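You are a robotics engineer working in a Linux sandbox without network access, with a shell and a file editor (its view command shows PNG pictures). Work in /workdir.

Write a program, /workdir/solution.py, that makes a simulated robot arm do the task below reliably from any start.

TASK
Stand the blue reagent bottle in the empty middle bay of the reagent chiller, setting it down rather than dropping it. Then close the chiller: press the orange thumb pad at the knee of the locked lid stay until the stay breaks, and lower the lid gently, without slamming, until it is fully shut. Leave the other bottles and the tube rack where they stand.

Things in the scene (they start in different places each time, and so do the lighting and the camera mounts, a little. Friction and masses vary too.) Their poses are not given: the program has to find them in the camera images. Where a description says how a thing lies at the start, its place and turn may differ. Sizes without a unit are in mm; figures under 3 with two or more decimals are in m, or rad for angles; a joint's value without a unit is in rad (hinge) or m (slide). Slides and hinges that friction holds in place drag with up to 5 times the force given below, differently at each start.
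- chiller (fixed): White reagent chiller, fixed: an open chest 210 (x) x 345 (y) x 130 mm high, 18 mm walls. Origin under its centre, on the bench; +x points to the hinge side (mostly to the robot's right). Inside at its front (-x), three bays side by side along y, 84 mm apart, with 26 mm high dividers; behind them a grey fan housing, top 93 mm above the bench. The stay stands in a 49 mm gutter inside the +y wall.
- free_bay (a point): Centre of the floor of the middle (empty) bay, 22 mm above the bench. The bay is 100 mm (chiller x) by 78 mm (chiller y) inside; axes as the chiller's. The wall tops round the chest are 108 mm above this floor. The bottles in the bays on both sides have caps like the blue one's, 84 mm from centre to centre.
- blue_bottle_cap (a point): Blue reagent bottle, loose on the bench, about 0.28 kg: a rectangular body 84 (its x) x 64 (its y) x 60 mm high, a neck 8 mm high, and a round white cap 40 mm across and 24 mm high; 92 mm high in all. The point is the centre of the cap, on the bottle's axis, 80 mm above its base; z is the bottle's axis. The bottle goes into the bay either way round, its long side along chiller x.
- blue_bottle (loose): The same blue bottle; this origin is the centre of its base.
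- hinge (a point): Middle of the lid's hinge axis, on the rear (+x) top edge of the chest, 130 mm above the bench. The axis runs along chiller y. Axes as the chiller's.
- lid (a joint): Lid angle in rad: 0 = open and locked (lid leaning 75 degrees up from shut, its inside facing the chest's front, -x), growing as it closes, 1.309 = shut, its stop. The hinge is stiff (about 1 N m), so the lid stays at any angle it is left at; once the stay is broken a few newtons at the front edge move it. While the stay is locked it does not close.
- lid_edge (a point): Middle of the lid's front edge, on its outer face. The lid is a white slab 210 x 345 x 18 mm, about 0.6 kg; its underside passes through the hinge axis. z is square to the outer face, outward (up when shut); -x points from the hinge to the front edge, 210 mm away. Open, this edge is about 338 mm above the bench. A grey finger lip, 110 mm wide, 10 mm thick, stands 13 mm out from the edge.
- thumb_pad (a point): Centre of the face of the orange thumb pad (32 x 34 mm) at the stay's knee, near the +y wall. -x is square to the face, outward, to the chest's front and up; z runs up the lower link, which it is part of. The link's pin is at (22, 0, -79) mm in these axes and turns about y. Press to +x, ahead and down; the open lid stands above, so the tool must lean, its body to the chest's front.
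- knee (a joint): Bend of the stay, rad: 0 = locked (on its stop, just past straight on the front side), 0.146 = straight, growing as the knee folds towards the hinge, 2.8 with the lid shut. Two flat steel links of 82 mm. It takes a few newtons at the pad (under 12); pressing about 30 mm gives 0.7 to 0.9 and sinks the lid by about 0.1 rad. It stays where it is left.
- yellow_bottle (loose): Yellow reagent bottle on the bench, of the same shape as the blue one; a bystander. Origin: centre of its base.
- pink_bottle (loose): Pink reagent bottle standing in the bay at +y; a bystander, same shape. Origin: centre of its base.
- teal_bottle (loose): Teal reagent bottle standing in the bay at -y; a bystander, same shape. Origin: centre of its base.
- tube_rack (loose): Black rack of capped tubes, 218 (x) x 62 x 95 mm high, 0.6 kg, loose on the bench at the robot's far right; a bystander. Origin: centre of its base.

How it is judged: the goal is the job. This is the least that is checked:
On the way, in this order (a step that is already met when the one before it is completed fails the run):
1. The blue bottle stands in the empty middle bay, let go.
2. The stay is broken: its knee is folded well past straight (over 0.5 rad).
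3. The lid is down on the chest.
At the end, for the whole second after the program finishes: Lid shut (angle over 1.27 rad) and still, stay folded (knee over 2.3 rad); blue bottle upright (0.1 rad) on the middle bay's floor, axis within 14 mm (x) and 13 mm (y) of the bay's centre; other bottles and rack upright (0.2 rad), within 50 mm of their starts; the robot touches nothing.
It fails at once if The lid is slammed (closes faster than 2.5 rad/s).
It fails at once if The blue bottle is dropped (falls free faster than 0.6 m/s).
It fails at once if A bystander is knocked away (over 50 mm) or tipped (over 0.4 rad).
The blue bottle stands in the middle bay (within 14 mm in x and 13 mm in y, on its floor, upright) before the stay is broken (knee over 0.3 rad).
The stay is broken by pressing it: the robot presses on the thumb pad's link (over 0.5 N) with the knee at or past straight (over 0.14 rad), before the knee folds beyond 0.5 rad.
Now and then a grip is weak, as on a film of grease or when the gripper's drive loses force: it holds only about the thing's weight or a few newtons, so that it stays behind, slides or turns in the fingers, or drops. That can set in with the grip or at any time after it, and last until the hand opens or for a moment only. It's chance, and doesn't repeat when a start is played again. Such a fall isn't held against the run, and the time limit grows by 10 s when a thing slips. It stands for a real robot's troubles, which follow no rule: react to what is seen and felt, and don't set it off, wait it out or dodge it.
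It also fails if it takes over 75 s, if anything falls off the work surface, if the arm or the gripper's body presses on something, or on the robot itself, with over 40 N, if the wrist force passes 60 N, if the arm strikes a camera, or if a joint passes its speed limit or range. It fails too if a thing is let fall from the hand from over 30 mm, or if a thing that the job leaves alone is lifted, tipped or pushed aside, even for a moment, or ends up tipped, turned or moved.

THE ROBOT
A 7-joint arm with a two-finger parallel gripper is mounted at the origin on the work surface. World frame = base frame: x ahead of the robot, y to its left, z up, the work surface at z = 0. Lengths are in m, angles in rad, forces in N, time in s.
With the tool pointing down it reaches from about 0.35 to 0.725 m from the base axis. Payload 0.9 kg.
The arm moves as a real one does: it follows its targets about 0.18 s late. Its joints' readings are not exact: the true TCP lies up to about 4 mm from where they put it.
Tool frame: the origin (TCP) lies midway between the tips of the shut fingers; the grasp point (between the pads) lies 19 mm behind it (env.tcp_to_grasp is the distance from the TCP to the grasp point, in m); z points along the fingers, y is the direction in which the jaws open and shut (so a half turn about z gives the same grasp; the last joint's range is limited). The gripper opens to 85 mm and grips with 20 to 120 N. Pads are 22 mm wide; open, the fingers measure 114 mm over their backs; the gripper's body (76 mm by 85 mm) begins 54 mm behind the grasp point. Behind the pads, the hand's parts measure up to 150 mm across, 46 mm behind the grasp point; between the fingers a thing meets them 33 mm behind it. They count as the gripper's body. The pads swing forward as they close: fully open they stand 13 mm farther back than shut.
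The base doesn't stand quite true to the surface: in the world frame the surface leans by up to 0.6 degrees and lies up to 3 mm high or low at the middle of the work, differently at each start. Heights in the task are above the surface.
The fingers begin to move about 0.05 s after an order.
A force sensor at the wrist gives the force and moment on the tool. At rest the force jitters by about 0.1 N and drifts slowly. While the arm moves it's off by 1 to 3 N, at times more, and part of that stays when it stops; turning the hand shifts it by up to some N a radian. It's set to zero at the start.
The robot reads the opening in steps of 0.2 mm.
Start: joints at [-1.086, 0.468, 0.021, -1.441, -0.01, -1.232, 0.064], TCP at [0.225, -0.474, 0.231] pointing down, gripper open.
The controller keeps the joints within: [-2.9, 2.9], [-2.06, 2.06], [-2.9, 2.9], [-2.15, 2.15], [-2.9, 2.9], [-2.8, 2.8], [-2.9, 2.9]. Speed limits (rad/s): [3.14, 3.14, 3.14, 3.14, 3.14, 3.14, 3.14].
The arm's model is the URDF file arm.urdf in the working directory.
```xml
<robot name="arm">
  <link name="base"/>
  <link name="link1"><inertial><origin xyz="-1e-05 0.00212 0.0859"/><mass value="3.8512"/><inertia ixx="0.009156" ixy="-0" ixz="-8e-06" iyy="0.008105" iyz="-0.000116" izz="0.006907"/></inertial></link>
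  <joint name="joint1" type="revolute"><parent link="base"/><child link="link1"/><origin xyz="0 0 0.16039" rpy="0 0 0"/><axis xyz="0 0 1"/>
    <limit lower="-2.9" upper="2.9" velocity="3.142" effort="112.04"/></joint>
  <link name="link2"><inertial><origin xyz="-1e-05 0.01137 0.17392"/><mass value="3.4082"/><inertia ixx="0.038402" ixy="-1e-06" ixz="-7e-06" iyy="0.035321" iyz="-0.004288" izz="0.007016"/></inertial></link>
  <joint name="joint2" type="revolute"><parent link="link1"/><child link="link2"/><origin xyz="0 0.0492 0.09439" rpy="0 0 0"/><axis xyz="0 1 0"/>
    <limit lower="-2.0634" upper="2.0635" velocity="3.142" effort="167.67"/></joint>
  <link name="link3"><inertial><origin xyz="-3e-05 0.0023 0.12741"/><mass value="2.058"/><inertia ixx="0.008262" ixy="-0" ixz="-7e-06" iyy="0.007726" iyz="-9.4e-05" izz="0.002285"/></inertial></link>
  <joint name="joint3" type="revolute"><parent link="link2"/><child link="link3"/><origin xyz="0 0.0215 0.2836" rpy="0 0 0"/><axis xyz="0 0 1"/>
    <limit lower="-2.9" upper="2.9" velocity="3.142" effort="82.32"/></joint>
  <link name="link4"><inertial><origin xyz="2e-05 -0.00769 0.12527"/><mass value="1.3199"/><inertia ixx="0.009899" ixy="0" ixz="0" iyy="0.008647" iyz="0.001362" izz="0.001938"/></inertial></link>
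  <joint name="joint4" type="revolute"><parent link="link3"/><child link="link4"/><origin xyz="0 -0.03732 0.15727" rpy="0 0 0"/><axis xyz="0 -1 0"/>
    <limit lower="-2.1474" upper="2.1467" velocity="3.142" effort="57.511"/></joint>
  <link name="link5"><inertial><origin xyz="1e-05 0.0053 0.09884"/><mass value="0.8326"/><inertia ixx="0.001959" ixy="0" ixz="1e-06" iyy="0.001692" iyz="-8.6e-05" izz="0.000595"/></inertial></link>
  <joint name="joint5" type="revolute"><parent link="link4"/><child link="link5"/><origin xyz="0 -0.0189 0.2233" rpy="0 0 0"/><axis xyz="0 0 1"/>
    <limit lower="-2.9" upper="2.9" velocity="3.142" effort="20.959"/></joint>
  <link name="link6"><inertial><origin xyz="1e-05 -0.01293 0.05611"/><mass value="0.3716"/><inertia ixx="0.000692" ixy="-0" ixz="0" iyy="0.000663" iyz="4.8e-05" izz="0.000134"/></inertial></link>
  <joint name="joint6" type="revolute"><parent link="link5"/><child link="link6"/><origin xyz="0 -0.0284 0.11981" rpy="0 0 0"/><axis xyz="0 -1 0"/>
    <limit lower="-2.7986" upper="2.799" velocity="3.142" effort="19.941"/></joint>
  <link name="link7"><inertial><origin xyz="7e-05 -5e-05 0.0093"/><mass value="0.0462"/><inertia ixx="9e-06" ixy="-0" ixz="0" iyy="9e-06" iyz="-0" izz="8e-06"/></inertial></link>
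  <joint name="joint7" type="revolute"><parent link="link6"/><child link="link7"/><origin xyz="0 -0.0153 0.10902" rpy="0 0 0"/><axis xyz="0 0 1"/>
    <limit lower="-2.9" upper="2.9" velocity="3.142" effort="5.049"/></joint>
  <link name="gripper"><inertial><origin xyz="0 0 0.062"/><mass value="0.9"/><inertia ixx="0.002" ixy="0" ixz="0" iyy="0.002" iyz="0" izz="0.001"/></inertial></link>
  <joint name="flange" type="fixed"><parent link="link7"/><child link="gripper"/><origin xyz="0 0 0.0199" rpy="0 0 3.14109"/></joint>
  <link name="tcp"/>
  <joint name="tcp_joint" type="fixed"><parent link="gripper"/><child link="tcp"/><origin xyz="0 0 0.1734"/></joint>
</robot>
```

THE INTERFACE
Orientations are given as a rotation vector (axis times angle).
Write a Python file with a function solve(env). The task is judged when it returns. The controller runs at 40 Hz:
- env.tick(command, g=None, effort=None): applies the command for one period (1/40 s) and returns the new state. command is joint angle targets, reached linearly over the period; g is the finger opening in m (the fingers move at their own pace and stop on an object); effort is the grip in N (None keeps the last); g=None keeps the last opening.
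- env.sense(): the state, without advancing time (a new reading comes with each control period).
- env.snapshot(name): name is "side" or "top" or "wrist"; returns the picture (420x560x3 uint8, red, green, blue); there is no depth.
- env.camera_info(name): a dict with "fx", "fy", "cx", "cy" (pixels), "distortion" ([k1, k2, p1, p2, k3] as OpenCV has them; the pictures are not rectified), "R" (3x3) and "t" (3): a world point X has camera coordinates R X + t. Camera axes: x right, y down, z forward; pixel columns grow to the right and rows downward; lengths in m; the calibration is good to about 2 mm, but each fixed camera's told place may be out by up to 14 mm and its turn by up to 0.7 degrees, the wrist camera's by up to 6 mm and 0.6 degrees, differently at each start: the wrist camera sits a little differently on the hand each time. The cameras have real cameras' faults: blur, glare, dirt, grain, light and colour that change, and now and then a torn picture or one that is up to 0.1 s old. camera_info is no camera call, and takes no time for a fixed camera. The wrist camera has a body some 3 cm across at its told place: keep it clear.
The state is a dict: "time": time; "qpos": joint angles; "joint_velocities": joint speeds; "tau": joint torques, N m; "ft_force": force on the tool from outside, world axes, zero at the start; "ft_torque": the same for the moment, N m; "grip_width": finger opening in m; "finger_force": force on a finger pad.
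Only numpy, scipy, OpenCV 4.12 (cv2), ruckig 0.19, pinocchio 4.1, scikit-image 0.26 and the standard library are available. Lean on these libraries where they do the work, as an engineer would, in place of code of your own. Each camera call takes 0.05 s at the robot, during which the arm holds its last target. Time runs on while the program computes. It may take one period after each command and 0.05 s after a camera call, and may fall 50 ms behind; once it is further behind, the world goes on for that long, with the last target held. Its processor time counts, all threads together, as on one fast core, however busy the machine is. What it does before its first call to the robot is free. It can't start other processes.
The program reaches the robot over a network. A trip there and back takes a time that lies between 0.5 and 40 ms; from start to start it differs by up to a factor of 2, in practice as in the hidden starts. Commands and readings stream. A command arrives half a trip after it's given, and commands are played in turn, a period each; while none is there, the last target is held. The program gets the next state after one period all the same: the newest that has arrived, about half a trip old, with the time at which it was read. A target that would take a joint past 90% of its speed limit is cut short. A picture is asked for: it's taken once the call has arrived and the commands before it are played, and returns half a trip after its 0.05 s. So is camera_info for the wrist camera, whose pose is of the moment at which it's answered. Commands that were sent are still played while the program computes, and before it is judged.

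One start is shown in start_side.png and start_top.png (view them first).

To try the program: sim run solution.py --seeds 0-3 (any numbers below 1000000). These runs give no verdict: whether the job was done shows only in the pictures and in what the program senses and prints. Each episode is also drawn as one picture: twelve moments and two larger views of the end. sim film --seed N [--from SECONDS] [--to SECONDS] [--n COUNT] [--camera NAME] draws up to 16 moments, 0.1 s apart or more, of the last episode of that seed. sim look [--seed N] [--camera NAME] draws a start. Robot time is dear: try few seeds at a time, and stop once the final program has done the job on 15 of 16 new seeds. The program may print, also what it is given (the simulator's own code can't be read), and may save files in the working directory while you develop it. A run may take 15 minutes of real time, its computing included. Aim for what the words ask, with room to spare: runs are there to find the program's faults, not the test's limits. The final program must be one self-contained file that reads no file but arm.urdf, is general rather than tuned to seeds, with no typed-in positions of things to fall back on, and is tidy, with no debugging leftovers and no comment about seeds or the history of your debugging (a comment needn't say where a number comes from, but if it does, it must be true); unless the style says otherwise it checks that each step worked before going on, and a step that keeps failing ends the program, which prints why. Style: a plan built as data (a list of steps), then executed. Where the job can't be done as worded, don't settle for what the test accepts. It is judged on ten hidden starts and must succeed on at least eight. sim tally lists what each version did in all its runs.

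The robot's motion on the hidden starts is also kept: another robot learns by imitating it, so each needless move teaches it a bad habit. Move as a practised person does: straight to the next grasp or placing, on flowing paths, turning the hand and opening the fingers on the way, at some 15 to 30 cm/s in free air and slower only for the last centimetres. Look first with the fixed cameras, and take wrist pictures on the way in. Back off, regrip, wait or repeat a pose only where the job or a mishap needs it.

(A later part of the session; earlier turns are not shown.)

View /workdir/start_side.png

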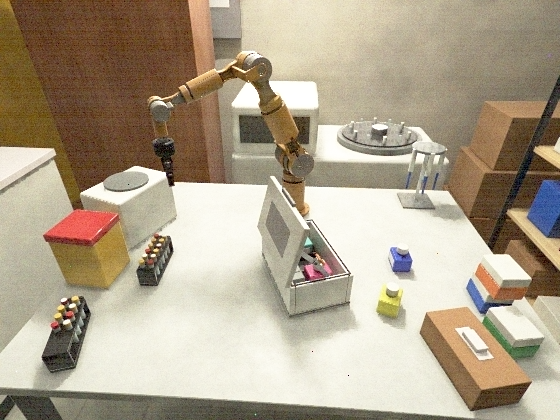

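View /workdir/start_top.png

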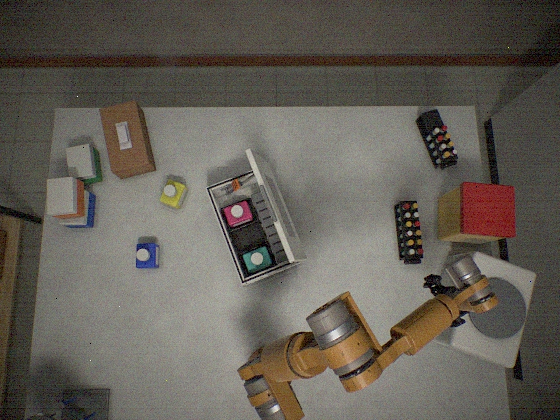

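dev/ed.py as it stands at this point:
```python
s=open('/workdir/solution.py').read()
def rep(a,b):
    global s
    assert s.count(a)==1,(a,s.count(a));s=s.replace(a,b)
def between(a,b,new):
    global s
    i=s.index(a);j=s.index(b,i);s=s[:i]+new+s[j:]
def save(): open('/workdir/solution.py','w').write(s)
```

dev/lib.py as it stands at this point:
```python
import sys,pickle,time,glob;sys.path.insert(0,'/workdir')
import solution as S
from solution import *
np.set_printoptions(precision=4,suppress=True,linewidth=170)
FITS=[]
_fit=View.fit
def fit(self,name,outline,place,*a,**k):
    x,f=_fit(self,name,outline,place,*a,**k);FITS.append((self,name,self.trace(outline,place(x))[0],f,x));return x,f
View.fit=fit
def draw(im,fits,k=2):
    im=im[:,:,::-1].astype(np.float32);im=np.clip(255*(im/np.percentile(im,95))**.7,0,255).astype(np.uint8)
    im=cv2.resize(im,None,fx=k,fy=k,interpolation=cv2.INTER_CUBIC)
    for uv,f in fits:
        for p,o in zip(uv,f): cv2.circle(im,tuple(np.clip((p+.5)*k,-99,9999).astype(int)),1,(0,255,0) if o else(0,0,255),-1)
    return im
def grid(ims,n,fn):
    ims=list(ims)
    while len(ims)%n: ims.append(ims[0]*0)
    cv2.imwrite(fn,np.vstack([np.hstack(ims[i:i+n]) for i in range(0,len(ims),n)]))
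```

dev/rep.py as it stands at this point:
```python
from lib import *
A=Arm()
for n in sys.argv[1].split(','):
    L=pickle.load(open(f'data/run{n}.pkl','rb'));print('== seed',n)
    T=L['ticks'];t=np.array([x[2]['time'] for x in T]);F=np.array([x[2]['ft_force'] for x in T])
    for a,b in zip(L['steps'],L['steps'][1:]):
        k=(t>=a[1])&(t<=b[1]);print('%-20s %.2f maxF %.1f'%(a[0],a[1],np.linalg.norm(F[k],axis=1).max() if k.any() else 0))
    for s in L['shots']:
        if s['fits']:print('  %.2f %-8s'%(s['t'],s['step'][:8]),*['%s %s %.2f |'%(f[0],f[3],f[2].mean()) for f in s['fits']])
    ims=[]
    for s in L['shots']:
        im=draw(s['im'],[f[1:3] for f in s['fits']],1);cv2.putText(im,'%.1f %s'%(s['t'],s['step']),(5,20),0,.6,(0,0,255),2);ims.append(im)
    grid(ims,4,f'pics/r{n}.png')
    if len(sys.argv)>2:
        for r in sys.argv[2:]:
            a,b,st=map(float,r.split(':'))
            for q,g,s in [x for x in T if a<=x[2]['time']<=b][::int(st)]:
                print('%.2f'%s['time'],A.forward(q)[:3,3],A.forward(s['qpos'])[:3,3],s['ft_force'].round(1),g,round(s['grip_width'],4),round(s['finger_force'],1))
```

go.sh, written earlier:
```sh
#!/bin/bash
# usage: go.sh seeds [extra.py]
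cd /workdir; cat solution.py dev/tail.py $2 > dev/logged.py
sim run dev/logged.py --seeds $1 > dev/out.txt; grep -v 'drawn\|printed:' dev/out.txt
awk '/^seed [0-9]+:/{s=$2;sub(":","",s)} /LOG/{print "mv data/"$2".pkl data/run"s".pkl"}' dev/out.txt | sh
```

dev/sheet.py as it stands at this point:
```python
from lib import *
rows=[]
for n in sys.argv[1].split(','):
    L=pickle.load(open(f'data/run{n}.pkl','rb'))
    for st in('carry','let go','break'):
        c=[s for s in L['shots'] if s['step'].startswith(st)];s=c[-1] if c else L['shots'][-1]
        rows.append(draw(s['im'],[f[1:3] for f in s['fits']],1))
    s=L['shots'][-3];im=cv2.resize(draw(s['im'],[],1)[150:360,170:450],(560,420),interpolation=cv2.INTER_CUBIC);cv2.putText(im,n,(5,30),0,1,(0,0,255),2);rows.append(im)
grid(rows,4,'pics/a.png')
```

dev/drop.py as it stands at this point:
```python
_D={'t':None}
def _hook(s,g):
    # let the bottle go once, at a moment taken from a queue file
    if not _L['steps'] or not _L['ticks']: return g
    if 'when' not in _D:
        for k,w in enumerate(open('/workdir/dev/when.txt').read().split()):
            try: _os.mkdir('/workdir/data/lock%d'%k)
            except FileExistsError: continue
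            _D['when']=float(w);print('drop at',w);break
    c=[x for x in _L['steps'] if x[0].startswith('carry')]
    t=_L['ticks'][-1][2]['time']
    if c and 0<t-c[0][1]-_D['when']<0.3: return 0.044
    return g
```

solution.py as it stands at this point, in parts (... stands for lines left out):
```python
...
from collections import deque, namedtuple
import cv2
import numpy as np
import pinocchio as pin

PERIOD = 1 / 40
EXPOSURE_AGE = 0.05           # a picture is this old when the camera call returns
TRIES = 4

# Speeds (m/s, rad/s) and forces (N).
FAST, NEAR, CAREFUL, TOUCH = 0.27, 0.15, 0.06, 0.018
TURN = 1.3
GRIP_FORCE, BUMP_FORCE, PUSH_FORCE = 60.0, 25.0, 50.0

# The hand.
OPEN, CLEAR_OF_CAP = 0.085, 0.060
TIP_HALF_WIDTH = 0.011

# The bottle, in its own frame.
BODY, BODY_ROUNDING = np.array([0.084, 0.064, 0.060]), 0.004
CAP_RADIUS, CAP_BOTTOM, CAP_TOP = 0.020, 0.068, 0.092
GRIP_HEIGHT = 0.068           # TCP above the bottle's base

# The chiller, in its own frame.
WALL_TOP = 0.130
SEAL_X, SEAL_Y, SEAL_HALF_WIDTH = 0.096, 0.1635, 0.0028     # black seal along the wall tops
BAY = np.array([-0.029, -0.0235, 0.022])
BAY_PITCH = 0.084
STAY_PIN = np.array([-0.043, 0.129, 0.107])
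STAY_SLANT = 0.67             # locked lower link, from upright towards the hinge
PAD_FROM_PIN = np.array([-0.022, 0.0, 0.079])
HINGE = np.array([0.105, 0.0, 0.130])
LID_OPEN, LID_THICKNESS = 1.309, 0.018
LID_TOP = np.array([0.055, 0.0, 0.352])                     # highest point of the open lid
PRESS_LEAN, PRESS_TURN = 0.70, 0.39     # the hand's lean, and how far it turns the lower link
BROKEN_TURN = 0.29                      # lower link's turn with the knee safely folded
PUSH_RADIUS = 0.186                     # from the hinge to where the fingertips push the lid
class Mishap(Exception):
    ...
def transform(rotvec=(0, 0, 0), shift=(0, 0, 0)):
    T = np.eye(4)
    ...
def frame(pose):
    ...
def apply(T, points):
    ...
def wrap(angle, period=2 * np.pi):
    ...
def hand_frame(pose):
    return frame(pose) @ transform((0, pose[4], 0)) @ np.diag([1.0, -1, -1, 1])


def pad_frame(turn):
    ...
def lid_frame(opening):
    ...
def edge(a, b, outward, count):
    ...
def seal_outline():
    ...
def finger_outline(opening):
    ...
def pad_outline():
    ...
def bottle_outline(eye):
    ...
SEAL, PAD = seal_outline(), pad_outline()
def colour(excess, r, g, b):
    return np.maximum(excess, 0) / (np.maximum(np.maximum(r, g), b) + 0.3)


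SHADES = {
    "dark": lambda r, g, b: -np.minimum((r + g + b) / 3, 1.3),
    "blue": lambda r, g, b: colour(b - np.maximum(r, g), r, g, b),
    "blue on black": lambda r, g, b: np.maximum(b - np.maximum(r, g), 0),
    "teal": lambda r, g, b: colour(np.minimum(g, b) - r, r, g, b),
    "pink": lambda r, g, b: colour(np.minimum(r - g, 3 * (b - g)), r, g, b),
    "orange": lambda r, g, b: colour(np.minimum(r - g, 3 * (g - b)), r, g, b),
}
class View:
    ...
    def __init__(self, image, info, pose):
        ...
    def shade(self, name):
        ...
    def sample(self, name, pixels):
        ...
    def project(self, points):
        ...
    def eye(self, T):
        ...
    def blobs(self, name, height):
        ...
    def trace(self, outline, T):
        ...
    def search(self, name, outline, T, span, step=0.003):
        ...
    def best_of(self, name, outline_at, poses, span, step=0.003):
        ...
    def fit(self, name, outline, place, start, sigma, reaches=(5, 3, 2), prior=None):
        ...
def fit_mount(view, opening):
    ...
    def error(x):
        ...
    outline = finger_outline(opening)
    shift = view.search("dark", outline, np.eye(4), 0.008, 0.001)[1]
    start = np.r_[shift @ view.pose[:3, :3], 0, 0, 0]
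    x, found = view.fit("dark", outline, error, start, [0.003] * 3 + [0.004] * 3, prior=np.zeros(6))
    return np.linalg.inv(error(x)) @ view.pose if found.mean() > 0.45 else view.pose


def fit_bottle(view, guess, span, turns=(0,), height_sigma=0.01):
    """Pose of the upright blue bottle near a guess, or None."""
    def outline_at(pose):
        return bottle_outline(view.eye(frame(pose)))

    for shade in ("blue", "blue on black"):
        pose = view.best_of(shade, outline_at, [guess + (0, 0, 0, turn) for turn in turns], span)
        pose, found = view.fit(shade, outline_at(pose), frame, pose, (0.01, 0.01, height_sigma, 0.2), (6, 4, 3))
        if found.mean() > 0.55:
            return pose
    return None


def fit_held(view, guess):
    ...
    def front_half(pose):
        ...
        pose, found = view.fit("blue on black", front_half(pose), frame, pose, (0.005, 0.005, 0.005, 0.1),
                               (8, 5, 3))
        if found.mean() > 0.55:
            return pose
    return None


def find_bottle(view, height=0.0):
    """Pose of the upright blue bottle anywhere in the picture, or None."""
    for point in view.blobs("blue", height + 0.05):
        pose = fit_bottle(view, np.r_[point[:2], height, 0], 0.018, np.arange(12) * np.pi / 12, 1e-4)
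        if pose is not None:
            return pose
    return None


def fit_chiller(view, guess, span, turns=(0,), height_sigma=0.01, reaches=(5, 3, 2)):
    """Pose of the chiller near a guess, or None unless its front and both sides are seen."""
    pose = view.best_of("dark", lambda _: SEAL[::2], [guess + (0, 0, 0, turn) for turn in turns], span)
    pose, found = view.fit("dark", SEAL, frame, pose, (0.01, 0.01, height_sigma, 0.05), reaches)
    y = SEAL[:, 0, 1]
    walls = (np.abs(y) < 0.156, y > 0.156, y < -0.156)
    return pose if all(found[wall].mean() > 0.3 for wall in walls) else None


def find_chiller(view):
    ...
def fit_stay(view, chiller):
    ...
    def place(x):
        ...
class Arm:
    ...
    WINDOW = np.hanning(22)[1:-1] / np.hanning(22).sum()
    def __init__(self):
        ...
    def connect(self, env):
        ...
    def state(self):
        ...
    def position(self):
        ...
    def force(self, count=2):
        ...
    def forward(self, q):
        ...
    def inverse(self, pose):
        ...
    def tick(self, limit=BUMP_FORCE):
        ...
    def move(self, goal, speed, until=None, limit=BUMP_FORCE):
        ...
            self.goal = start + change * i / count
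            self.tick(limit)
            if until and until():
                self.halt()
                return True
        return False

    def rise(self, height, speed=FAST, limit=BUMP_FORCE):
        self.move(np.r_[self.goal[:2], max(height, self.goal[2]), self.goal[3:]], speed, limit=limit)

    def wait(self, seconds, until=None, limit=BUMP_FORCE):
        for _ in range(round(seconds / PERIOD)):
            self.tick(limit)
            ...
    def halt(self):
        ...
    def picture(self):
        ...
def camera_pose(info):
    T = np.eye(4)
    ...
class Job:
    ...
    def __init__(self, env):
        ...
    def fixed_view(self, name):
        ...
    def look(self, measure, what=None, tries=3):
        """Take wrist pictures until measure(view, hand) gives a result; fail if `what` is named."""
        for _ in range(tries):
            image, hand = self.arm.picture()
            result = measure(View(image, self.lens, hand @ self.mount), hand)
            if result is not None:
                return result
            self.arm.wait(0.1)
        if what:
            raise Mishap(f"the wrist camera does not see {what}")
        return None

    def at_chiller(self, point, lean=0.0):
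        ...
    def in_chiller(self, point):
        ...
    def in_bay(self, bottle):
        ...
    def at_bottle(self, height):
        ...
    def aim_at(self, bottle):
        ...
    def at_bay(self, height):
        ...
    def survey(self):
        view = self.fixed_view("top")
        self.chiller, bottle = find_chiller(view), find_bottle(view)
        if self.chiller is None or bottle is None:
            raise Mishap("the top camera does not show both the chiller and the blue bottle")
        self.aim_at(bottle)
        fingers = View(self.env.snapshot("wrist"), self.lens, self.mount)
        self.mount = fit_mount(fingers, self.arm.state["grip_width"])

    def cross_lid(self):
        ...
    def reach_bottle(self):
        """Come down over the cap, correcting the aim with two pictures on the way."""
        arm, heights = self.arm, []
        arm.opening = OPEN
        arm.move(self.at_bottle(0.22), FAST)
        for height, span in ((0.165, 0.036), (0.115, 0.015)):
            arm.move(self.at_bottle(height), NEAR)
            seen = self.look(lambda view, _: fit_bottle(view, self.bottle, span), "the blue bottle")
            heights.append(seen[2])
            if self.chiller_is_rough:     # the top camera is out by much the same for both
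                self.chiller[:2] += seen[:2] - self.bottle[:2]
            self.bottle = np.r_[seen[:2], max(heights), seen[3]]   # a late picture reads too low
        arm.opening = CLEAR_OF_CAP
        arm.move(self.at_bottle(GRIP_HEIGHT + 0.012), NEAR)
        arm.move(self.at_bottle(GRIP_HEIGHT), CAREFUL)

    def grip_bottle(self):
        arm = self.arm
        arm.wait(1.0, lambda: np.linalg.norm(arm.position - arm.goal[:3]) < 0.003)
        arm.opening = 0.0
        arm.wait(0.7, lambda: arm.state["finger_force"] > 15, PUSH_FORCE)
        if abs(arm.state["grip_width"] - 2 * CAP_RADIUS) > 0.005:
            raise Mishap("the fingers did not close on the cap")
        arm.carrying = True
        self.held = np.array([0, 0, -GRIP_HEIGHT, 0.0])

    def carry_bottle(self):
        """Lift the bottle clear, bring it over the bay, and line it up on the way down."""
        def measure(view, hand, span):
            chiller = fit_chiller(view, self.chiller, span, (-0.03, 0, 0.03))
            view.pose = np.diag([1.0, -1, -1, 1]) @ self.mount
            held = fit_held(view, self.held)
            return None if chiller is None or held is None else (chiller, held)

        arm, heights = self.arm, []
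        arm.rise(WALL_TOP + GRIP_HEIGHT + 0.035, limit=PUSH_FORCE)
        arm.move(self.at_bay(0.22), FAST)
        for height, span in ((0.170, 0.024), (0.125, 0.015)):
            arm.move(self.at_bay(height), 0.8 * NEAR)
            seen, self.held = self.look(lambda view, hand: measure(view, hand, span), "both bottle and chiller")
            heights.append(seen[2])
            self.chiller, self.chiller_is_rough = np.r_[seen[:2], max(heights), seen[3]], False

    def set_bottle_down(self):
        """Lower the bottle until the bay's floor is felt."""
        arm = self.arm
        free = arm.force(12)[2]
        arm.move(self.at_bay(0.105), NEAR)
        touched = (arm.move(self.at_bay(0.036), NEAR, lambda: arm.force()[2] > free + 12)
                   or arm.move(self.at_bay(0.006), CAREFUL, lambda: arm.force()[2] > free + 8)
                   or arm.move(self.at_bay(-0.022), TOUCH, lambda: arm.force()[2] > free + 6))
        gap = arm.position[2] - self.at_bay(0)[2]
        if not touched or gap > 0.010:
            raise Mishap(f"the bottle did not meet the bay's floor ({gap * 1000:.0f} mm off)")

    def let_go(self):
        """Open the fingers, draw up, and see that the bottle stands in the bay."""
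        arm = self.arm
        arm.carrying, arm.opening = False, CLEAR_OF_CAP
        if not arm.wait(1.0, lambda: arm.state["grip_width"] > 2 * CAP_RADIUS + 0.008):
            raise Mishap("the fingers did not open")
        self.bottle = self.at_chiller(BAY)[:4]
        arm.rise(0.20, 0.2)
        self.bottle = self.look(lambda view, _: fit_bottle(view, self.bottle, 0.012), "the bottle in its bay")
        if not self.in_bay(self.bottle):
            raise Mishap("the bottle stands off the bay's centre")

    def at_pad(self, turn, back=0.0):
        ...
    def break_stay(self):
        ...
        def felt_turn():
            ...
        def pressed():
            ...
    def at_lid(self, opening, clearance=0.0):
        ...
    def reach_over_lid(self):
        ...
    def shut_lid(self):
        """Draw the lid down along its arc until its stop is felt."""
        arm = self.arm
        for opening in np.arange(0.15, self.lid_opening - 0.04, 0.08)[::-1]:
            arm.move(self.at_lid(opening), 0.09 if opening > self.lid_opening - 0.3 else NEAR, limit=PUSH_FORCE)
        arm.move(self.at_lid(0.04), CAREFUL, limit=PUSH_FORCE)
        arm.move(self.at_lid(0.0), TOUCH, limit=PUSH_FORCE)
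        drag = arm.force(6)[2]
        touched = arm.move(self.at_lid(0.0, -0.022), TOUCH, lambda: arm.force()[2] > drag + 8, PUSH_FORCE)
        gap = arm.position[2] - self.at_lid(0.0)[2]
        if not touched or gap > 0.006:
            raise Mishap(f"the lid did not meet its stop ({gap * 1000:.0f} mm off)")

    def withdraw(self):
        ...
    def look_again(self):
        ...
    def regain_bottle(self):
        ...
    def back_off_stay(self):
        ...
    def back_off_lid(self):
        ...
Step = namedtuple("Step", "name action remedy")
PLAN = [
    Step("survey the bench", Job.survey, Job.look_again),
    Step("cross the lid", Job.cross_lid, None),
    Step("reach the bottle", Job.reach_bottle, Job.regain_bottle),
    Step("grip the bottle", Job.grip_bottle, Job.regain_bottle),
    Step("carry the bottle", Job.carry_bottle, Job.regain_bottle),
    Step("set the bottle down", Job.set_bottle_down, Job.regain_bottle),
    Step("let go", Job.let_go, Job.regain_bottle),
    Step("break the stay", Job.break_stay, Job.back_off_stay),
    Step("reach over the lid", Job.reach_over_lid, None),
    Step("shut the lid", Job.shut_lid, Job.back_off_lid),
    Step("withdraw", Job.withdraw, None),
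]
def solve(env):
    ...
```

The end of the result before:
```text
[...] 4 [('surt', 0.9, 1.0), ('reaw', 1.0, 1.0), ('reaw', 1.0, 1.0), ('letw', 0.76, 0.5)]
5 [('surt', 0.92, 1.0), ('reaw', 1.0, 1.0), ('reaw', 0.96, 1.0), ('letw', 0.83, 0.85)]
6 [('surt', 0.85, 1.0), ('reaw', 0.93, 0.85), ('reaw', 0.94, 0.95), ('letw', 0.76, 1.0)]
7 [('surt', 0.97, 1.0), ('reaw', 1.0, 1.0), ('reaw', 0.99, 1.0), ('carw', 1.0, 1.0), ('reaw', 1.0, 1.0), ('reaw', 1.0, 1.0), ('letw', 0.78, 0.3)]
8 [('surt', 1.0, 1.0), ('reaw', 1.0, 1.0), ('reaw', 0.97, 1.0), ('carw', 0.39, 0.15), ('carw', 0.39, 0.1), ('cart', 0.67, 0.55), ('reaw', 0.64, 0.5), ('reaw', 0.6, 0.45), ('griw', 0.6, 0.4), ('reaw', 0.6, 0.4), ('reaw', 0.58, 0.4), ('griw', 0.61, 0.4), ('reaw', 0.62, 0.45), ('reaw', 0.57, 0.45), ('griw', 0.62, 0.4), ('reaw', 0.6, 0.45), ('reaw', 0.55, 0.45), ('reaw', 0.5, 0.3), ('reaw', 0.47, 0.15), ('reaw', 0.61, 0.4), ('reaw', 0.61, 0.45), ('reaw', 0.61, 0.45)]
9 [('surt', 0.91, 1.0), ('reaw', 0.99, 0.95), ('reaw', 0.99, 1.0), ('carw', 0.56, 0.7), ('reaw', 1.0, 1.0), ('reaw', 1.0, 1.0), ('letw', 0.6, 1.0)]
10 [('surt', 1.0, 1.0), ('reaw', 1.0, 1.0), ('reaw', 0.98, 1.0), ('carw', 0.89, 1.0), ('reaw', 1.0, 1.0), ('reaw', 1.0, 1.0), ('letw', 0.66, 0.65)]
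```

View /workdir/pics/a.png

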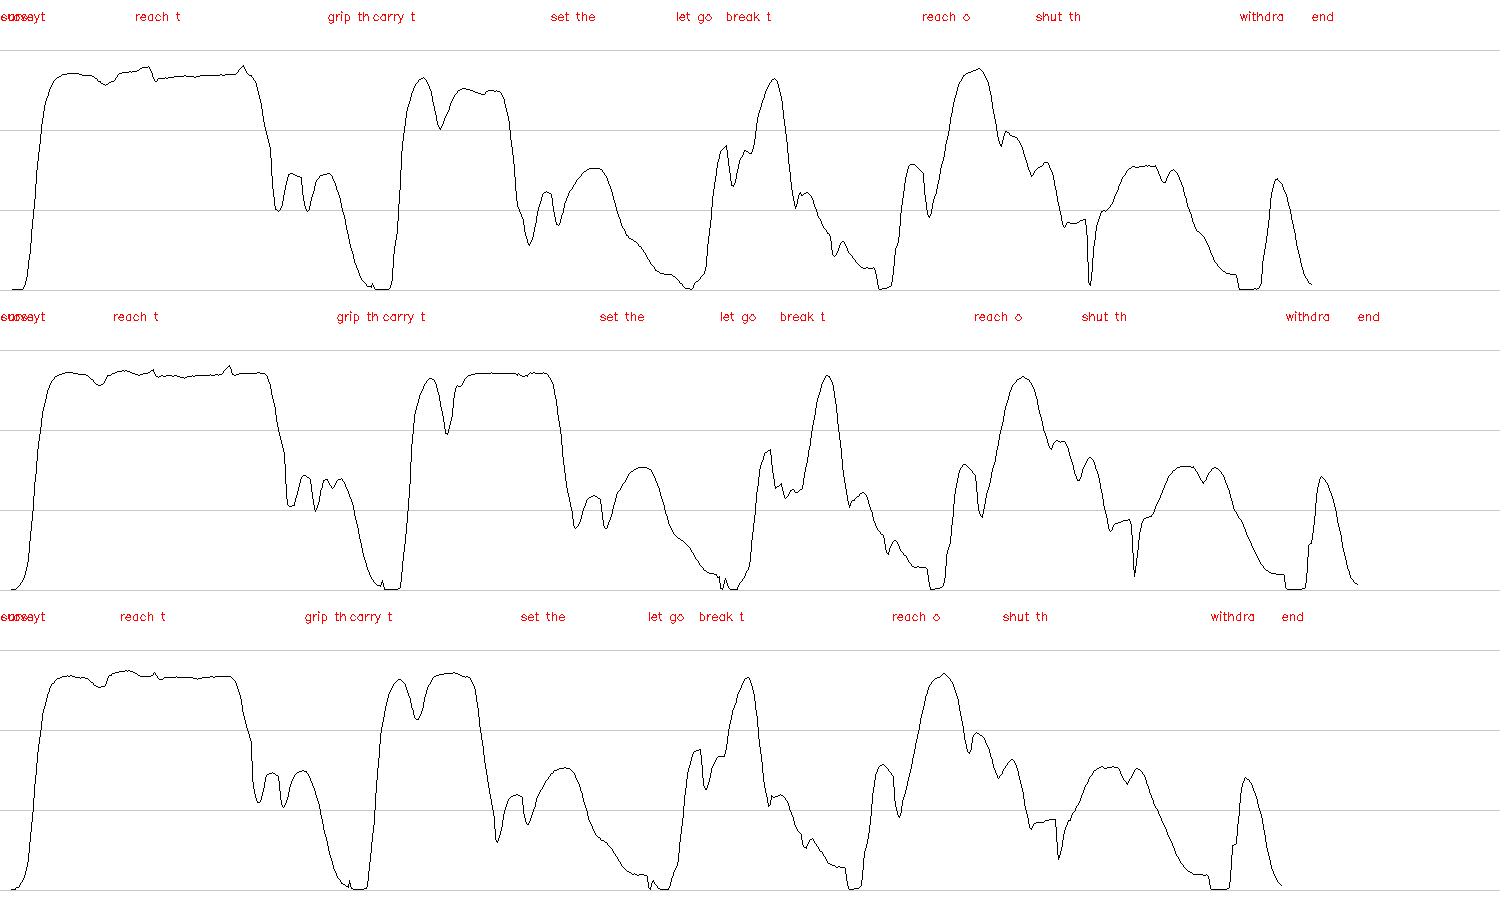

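```bash
cd /workdir/dev; python - <<'E'
from ed import *
between("def fit_bottle","def fit_chiller",'''def fit_bottle(view, guess, span, turns=(0,), height_sigma=0.01, share=0.55):
    """Pose of the upright blue bottle near a guess, or None if too small a share of it is seen."""
    def outline_at(pose):
        return bottle_outline(view.eye(frame(pose)))

    for shade in ("blue", "blue on black"):
        pose = view.best_of(shade, outline_at, [guess + (0, 0, 0, turn) for turn in turns], span)
        pose, found = view.fit(shade, outline_at(pose), frame, pose, (0.01, 0.01, height_sigma, 0.2), (6, 4, 3))
        if found.mean() > share:
            return pose
    return None


def fit_held(view, last):
    """Pose of the held bottle's base, which may have slid or swung; the last one if it is unclear."""
    def front_half(pose):
        outline = bottle_outline(view.eye(frame(pose)))
        return outline[outline[:, 0, 0] > 0.008]

    def place(x):
        return frame(x) @ transform((0, x[4], 0))

    poses = [np.array([0, 0, -GRIP_HEIGHT - slide, 0]) for slide in (0, 0.006, 0.012, 0.018)]
    pose = view.best_of("blue on black", front_half, poses, 0.010, 0.002)
    x, found = view.fit("blue on black", front_half(pose), place, np.append(pose, 0),
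                        (0.005, 0.005, 0.004, 0.1, 0.02), (8, 5, 3))
    return x[:4] if found.mean() > 0.5 else last


def find_bottle(view):
    """Pose of the blue bottle standing on the bench anywhere in the picture, or None."""
    for point in view.blobs("blue", 0.8 * BODY[2]):
        pose = fit_bottle(view, np.r_[point[:2], 0, 0], 0.018, np.arange(12) * np.pi / 12, 1e-4)
        if pose is not None:
            return pose
    return None


''')
rep('''    def rise(self''','''    def feel(self, goal, speed, level, limit=PUSH_FORCE):
        """Run a leg down until the upward force stays above a level; returns whether it did."""
        while self.move(goal, speed, lambda: self.force()[2] > level, limit):
            self.wait(2 * PERIOD, limit=limit)
            if self.force()[2] > level - 2:
                return True
        return False

    def rise(self''')
between("        touched = (arm.move(self.at_bay(0.036)","        gap =",'''        touched = (arm.feel(self.at_bay(0.036), NEAR, free + 12)
                   or arm.feel(self.at_bay(0.006), CAREFUL, free + 8)
                   or arm.feel(self.at_bay(-0.022), TOUCH, free + 6))
''')
between("        arm.move(self.at_lid(0.0), TOUCH","        gap =",'''        touched = arm.feel(self.at_lid(0.0, -0.022), TOUCH, arm.force(6)[2] + 7)
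''')
between("        def measure(view, hand, span)","        arm, heights = self.arm, []",'''        def measure(view):
            chiller = fit_chiller(view, self.chiller, span, (-0.03, 0, 0.03))
            view.pose = np.linalg.inv(UPRIGHT) @ self.mount
            self.held = fit_held(view, self.held)
            return chiller

''')
rep('''seen, self.held = self.look(lambda view, hand: measure(view, hand, span), "both bottle and chiller")''','''seen = self.look(measure, "the chiller")''')
rep("@ np.diag([1.0, -1, -1, 1])","@ UPRIGHT")
rep("TIP_HALF_WIDTH = 0.011\n","TIP_HALF_WIDTH = 0.011\nUPRIGHT = np.diag([1.0, -1, -1, 1])     # the tool pointing straight down\n")
rep("hand @ self.mount), hand)","hand @ self.mount))")
rep("measure(view, hand) gives","measure(view) gives")
import ed
ed.s=ed.s.replace("lambda view, _:","lambda view:").replace("lambda view: find_bottle(view)","find_bottle")
rep('''fit_bottle(view, self.bottle, span), "the blue bottle")''','''fit_bottle(view, self.bottle, span, share=0.68),
                             "the blue bottle standing")''')
rep('''        arm.wait(0.7, lambda: arm.state["finger_force"] > 15, PUSH_FORCE)
''','''        firm = arm.wait(0.8, lambda: arm.state["finger_force"] > 15, PUSH_FORCE)
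''')
rep('''        if abs(arm.state["grip_width"] - 2 * CAP_RADIUS) > 0.005:
            raise Mishap("the fingers did not close on the cap")''','''        if not firm or abs(arm.state["grip_width"] - 2 * CAP_RADIUS) > 0.005:
            raise Mishap("the fingers did not close firmly on the cap")''')
rep("0.27, 0.15, 0.06, 0.018","0.27, 0.15, 0.055, 0.018")
save()
E
cd ..; cat > dev/t4.py <<'E'
from lib import *
for n in (1,2,3,4,5,6,7,9,10):
    L=pickle.load(open(f'data/run{n}.pkl','rb'))
    for s in L['shots']:
        if s['fits'] and s['fits'][-1][0]=='blue on black' and s['fits'][0][0]=='dark':
            t=time.time();v=View(s['im'],s['info'],UPRIGHT@L['mount']);fit_held(v,None);t=time.time()-t;print(n,s['fits'][-1][3],FITS[-1][4],FITS[-1][3].mean().round(2),round(t,3))
E
python dev/t4.py
cat > dev/drop.py <<'E'
_D={}
def _hook(s,g):
    if not _L['steps'] or not _L['ticks']: return g
    if 'when' not in _D:
        for k,w in enumerate(open('/workdir/dev/when.txt').read().split()):
            try: _os.mkdir('/workdir/data/lock%d'%k)
            except FileExistsError: continue
            a=w.split(':');_D['when']=a[0],float(a[1]),float(a[2]),float(a[3]);print('drop at',w);break
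    st,t0,dur,gg=_D['when']
    c=[x for x in _L['steps'] if x[0].startswith(st)]
    t=_L['ticks'][-1][2]['time']
    if c and 0<t-c[0][1]-t0<dur: return gg
    return g
E
echo set:0.0:0.3:0.044 set:0.8:0.3:0.044 carry:1.2:0.065:0.044 carry:1.2:0.09:0.044 > dev/when.txt; rm -rf data/lock*; dev/go.sh 11-14 dev/drop.py;python dev/rep.py 11,12,13,14 | grep -v maxF; python dev/sheet.py 11,12,13,14
```

View /workdir/pics/a.png

```text
1 [ 0.0007  0.0002 -0.0671  0.0092] [ 0.0008  0.0002 -0.0675  0.0082 -0.0042] 0.92 0.016
1 [ 0.0006  0.0003 -0.0674  0.0091] [ 0.0008  0.0004 -0.0679  0.0067 -0.0064] 0.9 0.009
2 [ 0.002  -0.0003 -0.0688 -0.0028] [ 0.002  -0.0001 -0.0694 -0.0139 -0.0087] 0.94 0.009
2 [ 0.0018 -0.0003 -0.0682 -0.0085] [ 0.0021 -0.0002 -0.0688 -0.0112 -0.0086] 1.0 0.008
3 [ 0.0011 -0.0001 -0.0697 -0.0063] [ 0.0015 -0.0005 -0.0707  0.005  -0.0104] 0.82 0.009
3 [ 0.0012  0.     -0.0694 -0.0124] [ 0.0015 -0.0001 -0.0698 -0.0073 -0.008 ] 0.9 0.008
4 [ 0.0015  0.0003 -0.0651  0.0068] [ 0.0015  0.0003 -0.0652  0.0062 -0.0009] 0.84 0.009
4 [ 0.0015  0.0002 -0.0652  0.0068] [ 0.0014  0.0001 -0.0651  0.0073  0.0024] 0.84 0.009
5 [ 0.001   0.0002 -0.0671 -0.0032] [ 0.0018  0.0001 -0.0684  0.0005 -0.0185] 1.0 0.009
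5 [ 0.0008  0.0003 -0.0675 -0.0047] [ 0.0016  0.0002 -0.0682  0.0021 -0.0158] 1.0 0.008
6 [ 0.001  -0.0003 -0.0679  0.0113] [ 0.0011 -0.0003 -0.0681  0.0146 -0.0048] 0.63 0.009
6 [ 0.0008 -0.0003 -0.0676  0.0099] [ 0.0009 -0.0003 -0.068   0.0098 -0.0042] 0.8 0.009
7 [ 0.0016 -0.     -0.0673 -0.0091] [ 0.0019 -0.     -0.0677 -0.0114 -0.0072] 0.86 0.009
7 [ 0.0015  0.0001 -0.0679 -0.0154] [ 0.0022 -0.0002 -0.0679 -0.0058 -0.0127] 0.84 0.009
9 [ 0.0002  0.0005 -0.071  -0.0095] [ 0.0004  0.0003 -0.0712 -0.0009 -0.0113] 1.0 0.008
9 [-0.      0.0004 -0.0718  0.0047] [ 0.0004  0.0004 -0.072   0.0057 -0.0166] 1.0 0.009
10 [ 0.0005  0.0006 -0.0679  0.0001] [ 0.0013  0.0002 -0.0677  0.0079 -0.0163] 0.84 0.009
10 [ 0.0001  0.0006 -0.068   0.0021] [ 0.0013  0.0005 -0.0681  0.0013 -0.0265] 0.96 0.009
seed 11: ran (21.13 s, 0.07 s of it while the program computed)
  peaks (forces smoothed over 0.04 s; joint_speed as a share of its limit): {'wrist_N': 31.4, 'joint_speed': 0.56}
    drop at set:0.0:0.3:0.044
    9.7 s, set the bottle down: the bottle slipped out of the fingers
    Done in 19.6 s: the bottle is in its bay and the lid is shut.
    LOG r215433_25703
seed 12: ran (17.79 s)
  peaks (forces smoothed over 0.04 s; joint_speed as a share of its limit): {'wrist_N': 17.83, 'joint_speed': 0.27}
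    drop at carry:1.2:0.065:0.044
    7.4 s, carry the bottle: the bottle slipped out of the fingers
    9.8 s, reach the bottle: the wrist camera does not see the blue bottle standing
    12.0 s, reach the bottle: the wrist camera does not see the blue bottle standing
    14.1 s, reach the bottle: the wrist camera does not see the blue bottle standing
    16.3 s, reach the bottle: the wrist camera does not see the blue bottle standing
    Giving up at 'reach the bottle': this step keeps failing
    LOG r215434_25699
seed 13: ran (12.28 s)
  peaks (forces smoothed over 0.04 s; joint_speed as a share of its limit): {'wrist_N': 53.78, 'joint_speed': 0.41}
    drop at set:0.8:0.3:0.044
    10.7 s, set the bottle down: the bottle slipped out of the fingers
    Giving up at 'set the bottle down': the hand met more force than it should
    LOG r215428_25701
seed 14: ran (19.12 s)
  peaks (forces smoothed over 0.04 s; joint_speed as a share of its limit): {'wrist_N': 12.06, 'joint_speed': 0.47}
    drop at carry:1.2:0.09:0.044
    7.4 s, carry the bottle: the bottle slipped out of the fingers
    10.1 s, reach the bottle: the wrist camera does not see the blue bottle standing
    13.4 s, reach the bottle: the wrist camera does not see the blue bottle standing
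    15.5 s, reach the bottle: the wrist camera does not see the blue bottle standing
    17.6 s, reach the bottle: the wrist camera does not see the blue bottle standing
    Giving up at 'reach the bottle': this step keeps failing
    LOG r215437_25700
4 run
== seed 11
  0.07 survey t dark [ 0.4447 -0.1282 -0.     -1.3851] 1.00 | blue [ 0.3866 -0.1252  0.      1.7413] 0.19 | blue on black [ 0.3828 -0.1191 -0.      1.7606] 0.07 | blue [ 0.3503  0.2838 -0.      2.0842] 1.00 |
  0.19 survey t dark [ 0.0008  0.004   0.0038 -0.0011  0.0009  0.0023] 1.00 |
  3.81 reach th blue [ 0.3639  0.2833 -0.0107 -1.0687] 0.99 |
  4.30 reach th blue [ 0.3652  0.2823 -0.0091 -1.0715] 1.00 |
  8.74 carry th dark [ 0.443  -0.1265 -0.0033 -1.3745] 0.93 | blue on black [ 0.0004  0.0006 -0.0685  0.005  -0.0212] 0.76 |
  9.21 carry th dark [ 0.4423 -0.1258 -0.0038 -1.3777] 0.94 | blue on black [ 0.0009  0.0001 -0.0658  0.0083 -0.0182] 0.86 |
  10.59 set the  blue [ 0.4093 -0.1065  0.0294  1.7752] 0.71 |
  13.82 break th orange [ 0.3475 -0.0021] 0.84 |
== seed 12
  0.07 survey t dark [ 0.4764 -0.1178  0.     -1.336 ] 1.00 | blue [ 0.5252  0.4059 -0.      1.1262] 1.00 |
  0.14 survey t dark [-0.0012 -0.0009 -0.0032 -0.0002 -0.0009  0.0003] 1.00 |
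  4.36 reach th blue [ 0.518   0.3931 -0.0027  1.1306] 1.00 |
  4.81 reach th blue [ 0.5188  0.3936 -0.0027  1.13  ] 0.92 |
  8.18 carry th blue [ 0.4288 -0.107   0.022   1.8056] 0.00 | blue on black [ 0.4288 -0.107   0.022   1.8056] 0.00 |
  8.34 carry th blue [0.6013 0.2689 0.     1.1678] 0.56 |
  9.36 reach th blue [0.6024 0.2681 0.0015 1.1718] 0.51 | blue on black [0.6029 0.2677 0.0022 1.1704] 0.56 |
  9.53 reach th blue [0.6031 0.2682 0.0021 1.1643] 0.56 | blue on black [0.6031 0.2674 0.0006 1.1695] 0.60 |
  9.69 reach th blue [0.603  0.2682 0.0011 1.1649] 0.54 | blue on black [ 0.603   0.2672 -0.0003  1.1736] 0.58 |
  10.83 reach th blue [ 0.4258 -0.116   0.022   1.8056] 0.00 | blue on black [ 0.4258 -0.116   0.022   1.8056] 0.00 |
  11.00 reach th blue [0.6021 0.2678 0.     1.1678] 0.56 |
  11.53 reach th blue [0.6025 0.268  0.0003 1.1683] 0.54 | blue on black [ 0.6019  0.2662 -0.0046  1.1737] 0.56 |
  11.69 reach th blue [0.6029 0.2683 0.0019 1.166 ] 0.57 | blue on black [0.6031 0.2677 0.0012 1.1705] 0.51 |
  11.86 reach th blue [0.603  0.2682 0.0011 1.1645] 0.53 | blue on black [ 0.6026  0.2671 -0.0012  1.1708] 0.57 |
  13.00 reach th blue [ 0.4258 -0.116   0.022   1.8056] 0.00 | blue on black [ 0.4258 -0.116   0.022   1.8056] 0.00 |
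  13.17 reach th blue [0.6021 0.2679 0.     1.1676] 0.56 |
  13.68 reach th blue [0.6024 0.2679 0.0009 1.1699] 0.57 | blue on black [ 0.6022  0.2668 -0.0017  1.1743] 0.57 |
  13.85 reach th blue [0.6029 0.2683 0.0018 1.1681] 0.54 | blue on black [ 0.6026  0.2672 -0.0004  1.1837] 0.54 |
  14.02 reach th blue [0.6031 0.2685 0.0016 1.1641] 0.53 | blue on black [0.6031 0.2677 0.0004 1.1737] 0.54 |
  15.16 reach th blue [ 0.4258 -0.077   0.022   1.8056] 0.00 | blue on black [ 0.4258 -0.077   0.022   1.8056] 0.00 |
  15.33 reach th blue [0.602  0.2679 0.     1.1666] 0.54 | blue on black [0.6026 0.2672 0.     1.1577] 0.58 |
  15.85 reach th blue [0.6025 0.2681 0.0017 1.1668] 0.57 | blue on black [ 0.6021  0.2667 -0.0019  1.1749] 0.56 |
  16.02 reach th blue [0.6027 0.2682 0.0013 1.1675] 0.56 | blue on black [ 0.6027  0.2673 -0.0001  1.1729] 0.54 |
  16.18 reach th blue [0.603  0.2683 0.0015 1.1659] 0.53 | blue on black [ 0.6023  0.267  -0.0013  1.1722] 0.56 |
== seed 13
  0.07 survey t dark [ 0.574  -0.175   0.     -1.2966] 0.86 | blue [ 0.62    0.3514 -0.      0.3331] 0.93 |
  0.14 survey t dark [ 0.002   0.0009 -0.0015 -0.0006  0.0008  0.0012] 1.00 |
  4.38 reach th blue [ 0.6009  0.3342 -0.003   0.328 ] 0.95 |
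  4.84 reach th blue [ 0.6019  0.3357 -0.0024  0.3301] 0.97 |
  8.96 carry th dark [ 0.5697 -0.1539  0.     -1.2869] 0.95 | blue on black [ 0.001  -0.     -0.0672 -0.0012 -0.0166] 0.86 |
  9.45 carry th dark [ 0.5692 -0.1539  0.0003 -1.2862] 0.84 | blue on black [ 0.0008 -0.0001 -0.0681 -0.0032 -0.0211] 0.80 |
== seed 14
  0.07 survey t dark [ 0.4829 -0.0339  0.     -1.0484] 1.00 | blue [0.5516 0.3917 0.     3.006 ] 0.84 |
  0.12 survey t dark [ 0.0005  0.0027  0.0006 -0.0008 -0.0006 -0.0021] 1.00 |
  4.32 reach th blue [ 0.5567  0.3757 -0.0047 -0.1379] 1.00 |
  4.76 reach th blue [ 0.557   0.3745 -0.005  -0.1422] 1.00 |
  8.15 carry th blue [0.469  0.0005 0.022  2.0932] 0.00 | blue on black [0.469  0.0005 0.022  2.0932] 0.00 |
  8.31 carry th blue [ 0.546   0.2142 -0.      0.1918] 0.54 | blue on black [ 0.5464  0.2134 -0.      0.2026] 0.54 |
  8.47 carry th blue [ 0.546   0.2143 -0.      0.1919] 0.54 | blue on black [ 0.5464  0.2136 -0.      0.2001] 0.54 |
  8.62 carry th blue [ 0.5349  0.2323 -0.      1.7425] 0.57 |
  9.67 reach th blue [0.537  0.2249 0.0044 1.6807] 0.32 | blue on black [ 0.5364  0.2236 -0.0009  1.6922] 0.36 |
  9.83 reach th blue [0.5371 0.2245 0.0057 1.6725] 0.25 | blue on black [ 0.5367  0.2232 -0.0003  1.6827] 0.26 |
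  10.00 reach th blue [ 0.5362  0.219  -0.0072  1.6868] 0.27 | blue on black [ 0.5366  0.2214 -0.0037  1.6719] 0.24 |
  11.14 reach th blue [ 0.442  -0.0115  0.022   2.0932] 0.00 | blue on black [ 0.439  -0.0235  0.022   2.0932] 0.00 |
  11.30 reach th blue [0.546  0.2133 0.     0.1951] 0.69 |
  12.93 reach th blue [0.5478 0.2135 0.0028 0.1903] 0.60 | blue on black [0.5481 0.2132 0.0028 0.1956] 0.57 |
  13.10 reach th blue [0.5478 0.2137 0.001  0.1922] 0.56 | blue on black [0.5482 0.213  0.0014 0.1929] 0.58 |
  13.27 reach th blue [ 0.5474  0.2141 -0.0005  0.1832] 0.58 | blue on black [ 0.5476  0.2136 -0.0005  0.1976] 0.54 |
  14.41 reach th blue [ 0.4568 -0.0293  0.022   2.0916] 0.01 | blue on black [ 0.457  -0.0295  0.022   2.0932] 0.00 |
  14.57 reach th blue [0.5468 0.2139 0.     0.1994] 0.58 |
  15.08 reach th blue [0.5474 0.2137 0.0015 0.1929] 0.57 | blue on black [0.5481 0.2132 0.0026 0.2054] 0.57 |
  15.24 reach th blue [0.5474 0.2139 0.0009 0.1955] 0.58 | blue on black [0.5476 0.2136 0.0006 0.1981] 0.56 |
  15.40 reach th blue [0.5473 0.2139 0.     0.1924] 0.55 | blue on black [0.5476 0.2135 0.0003 0.1947] 0.50 |
  16.54 reach th blue [ 0.445  -0.0385  0.022   2.0932] 0.00 | blue on black [ 0.433  -0.0385  0.022   2.0932] 0.00 |
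  16.71 reach th blue [0.5469 0.2139 0.     0.1954] 0.58 |
  17.23 reach th blue [0.5477 0.2135 0.0012 0.1935] 0.56 | blue on black [0.5477 0.2132 0.0004 0.2036] 0.57 |
  17.38 reach th blue [0.5475 0.214  0.001  0.1894] 0.56 | blue on black [0.548  0.2133 0.0015 0.1963] 0.57 |
  17.54 reach th blue [ 0.5471  0.214  -0.0007  0.1912] 0.54 | blue on black [0.5483 0.2134 0.0018 0.192 ] 0.50 |
```

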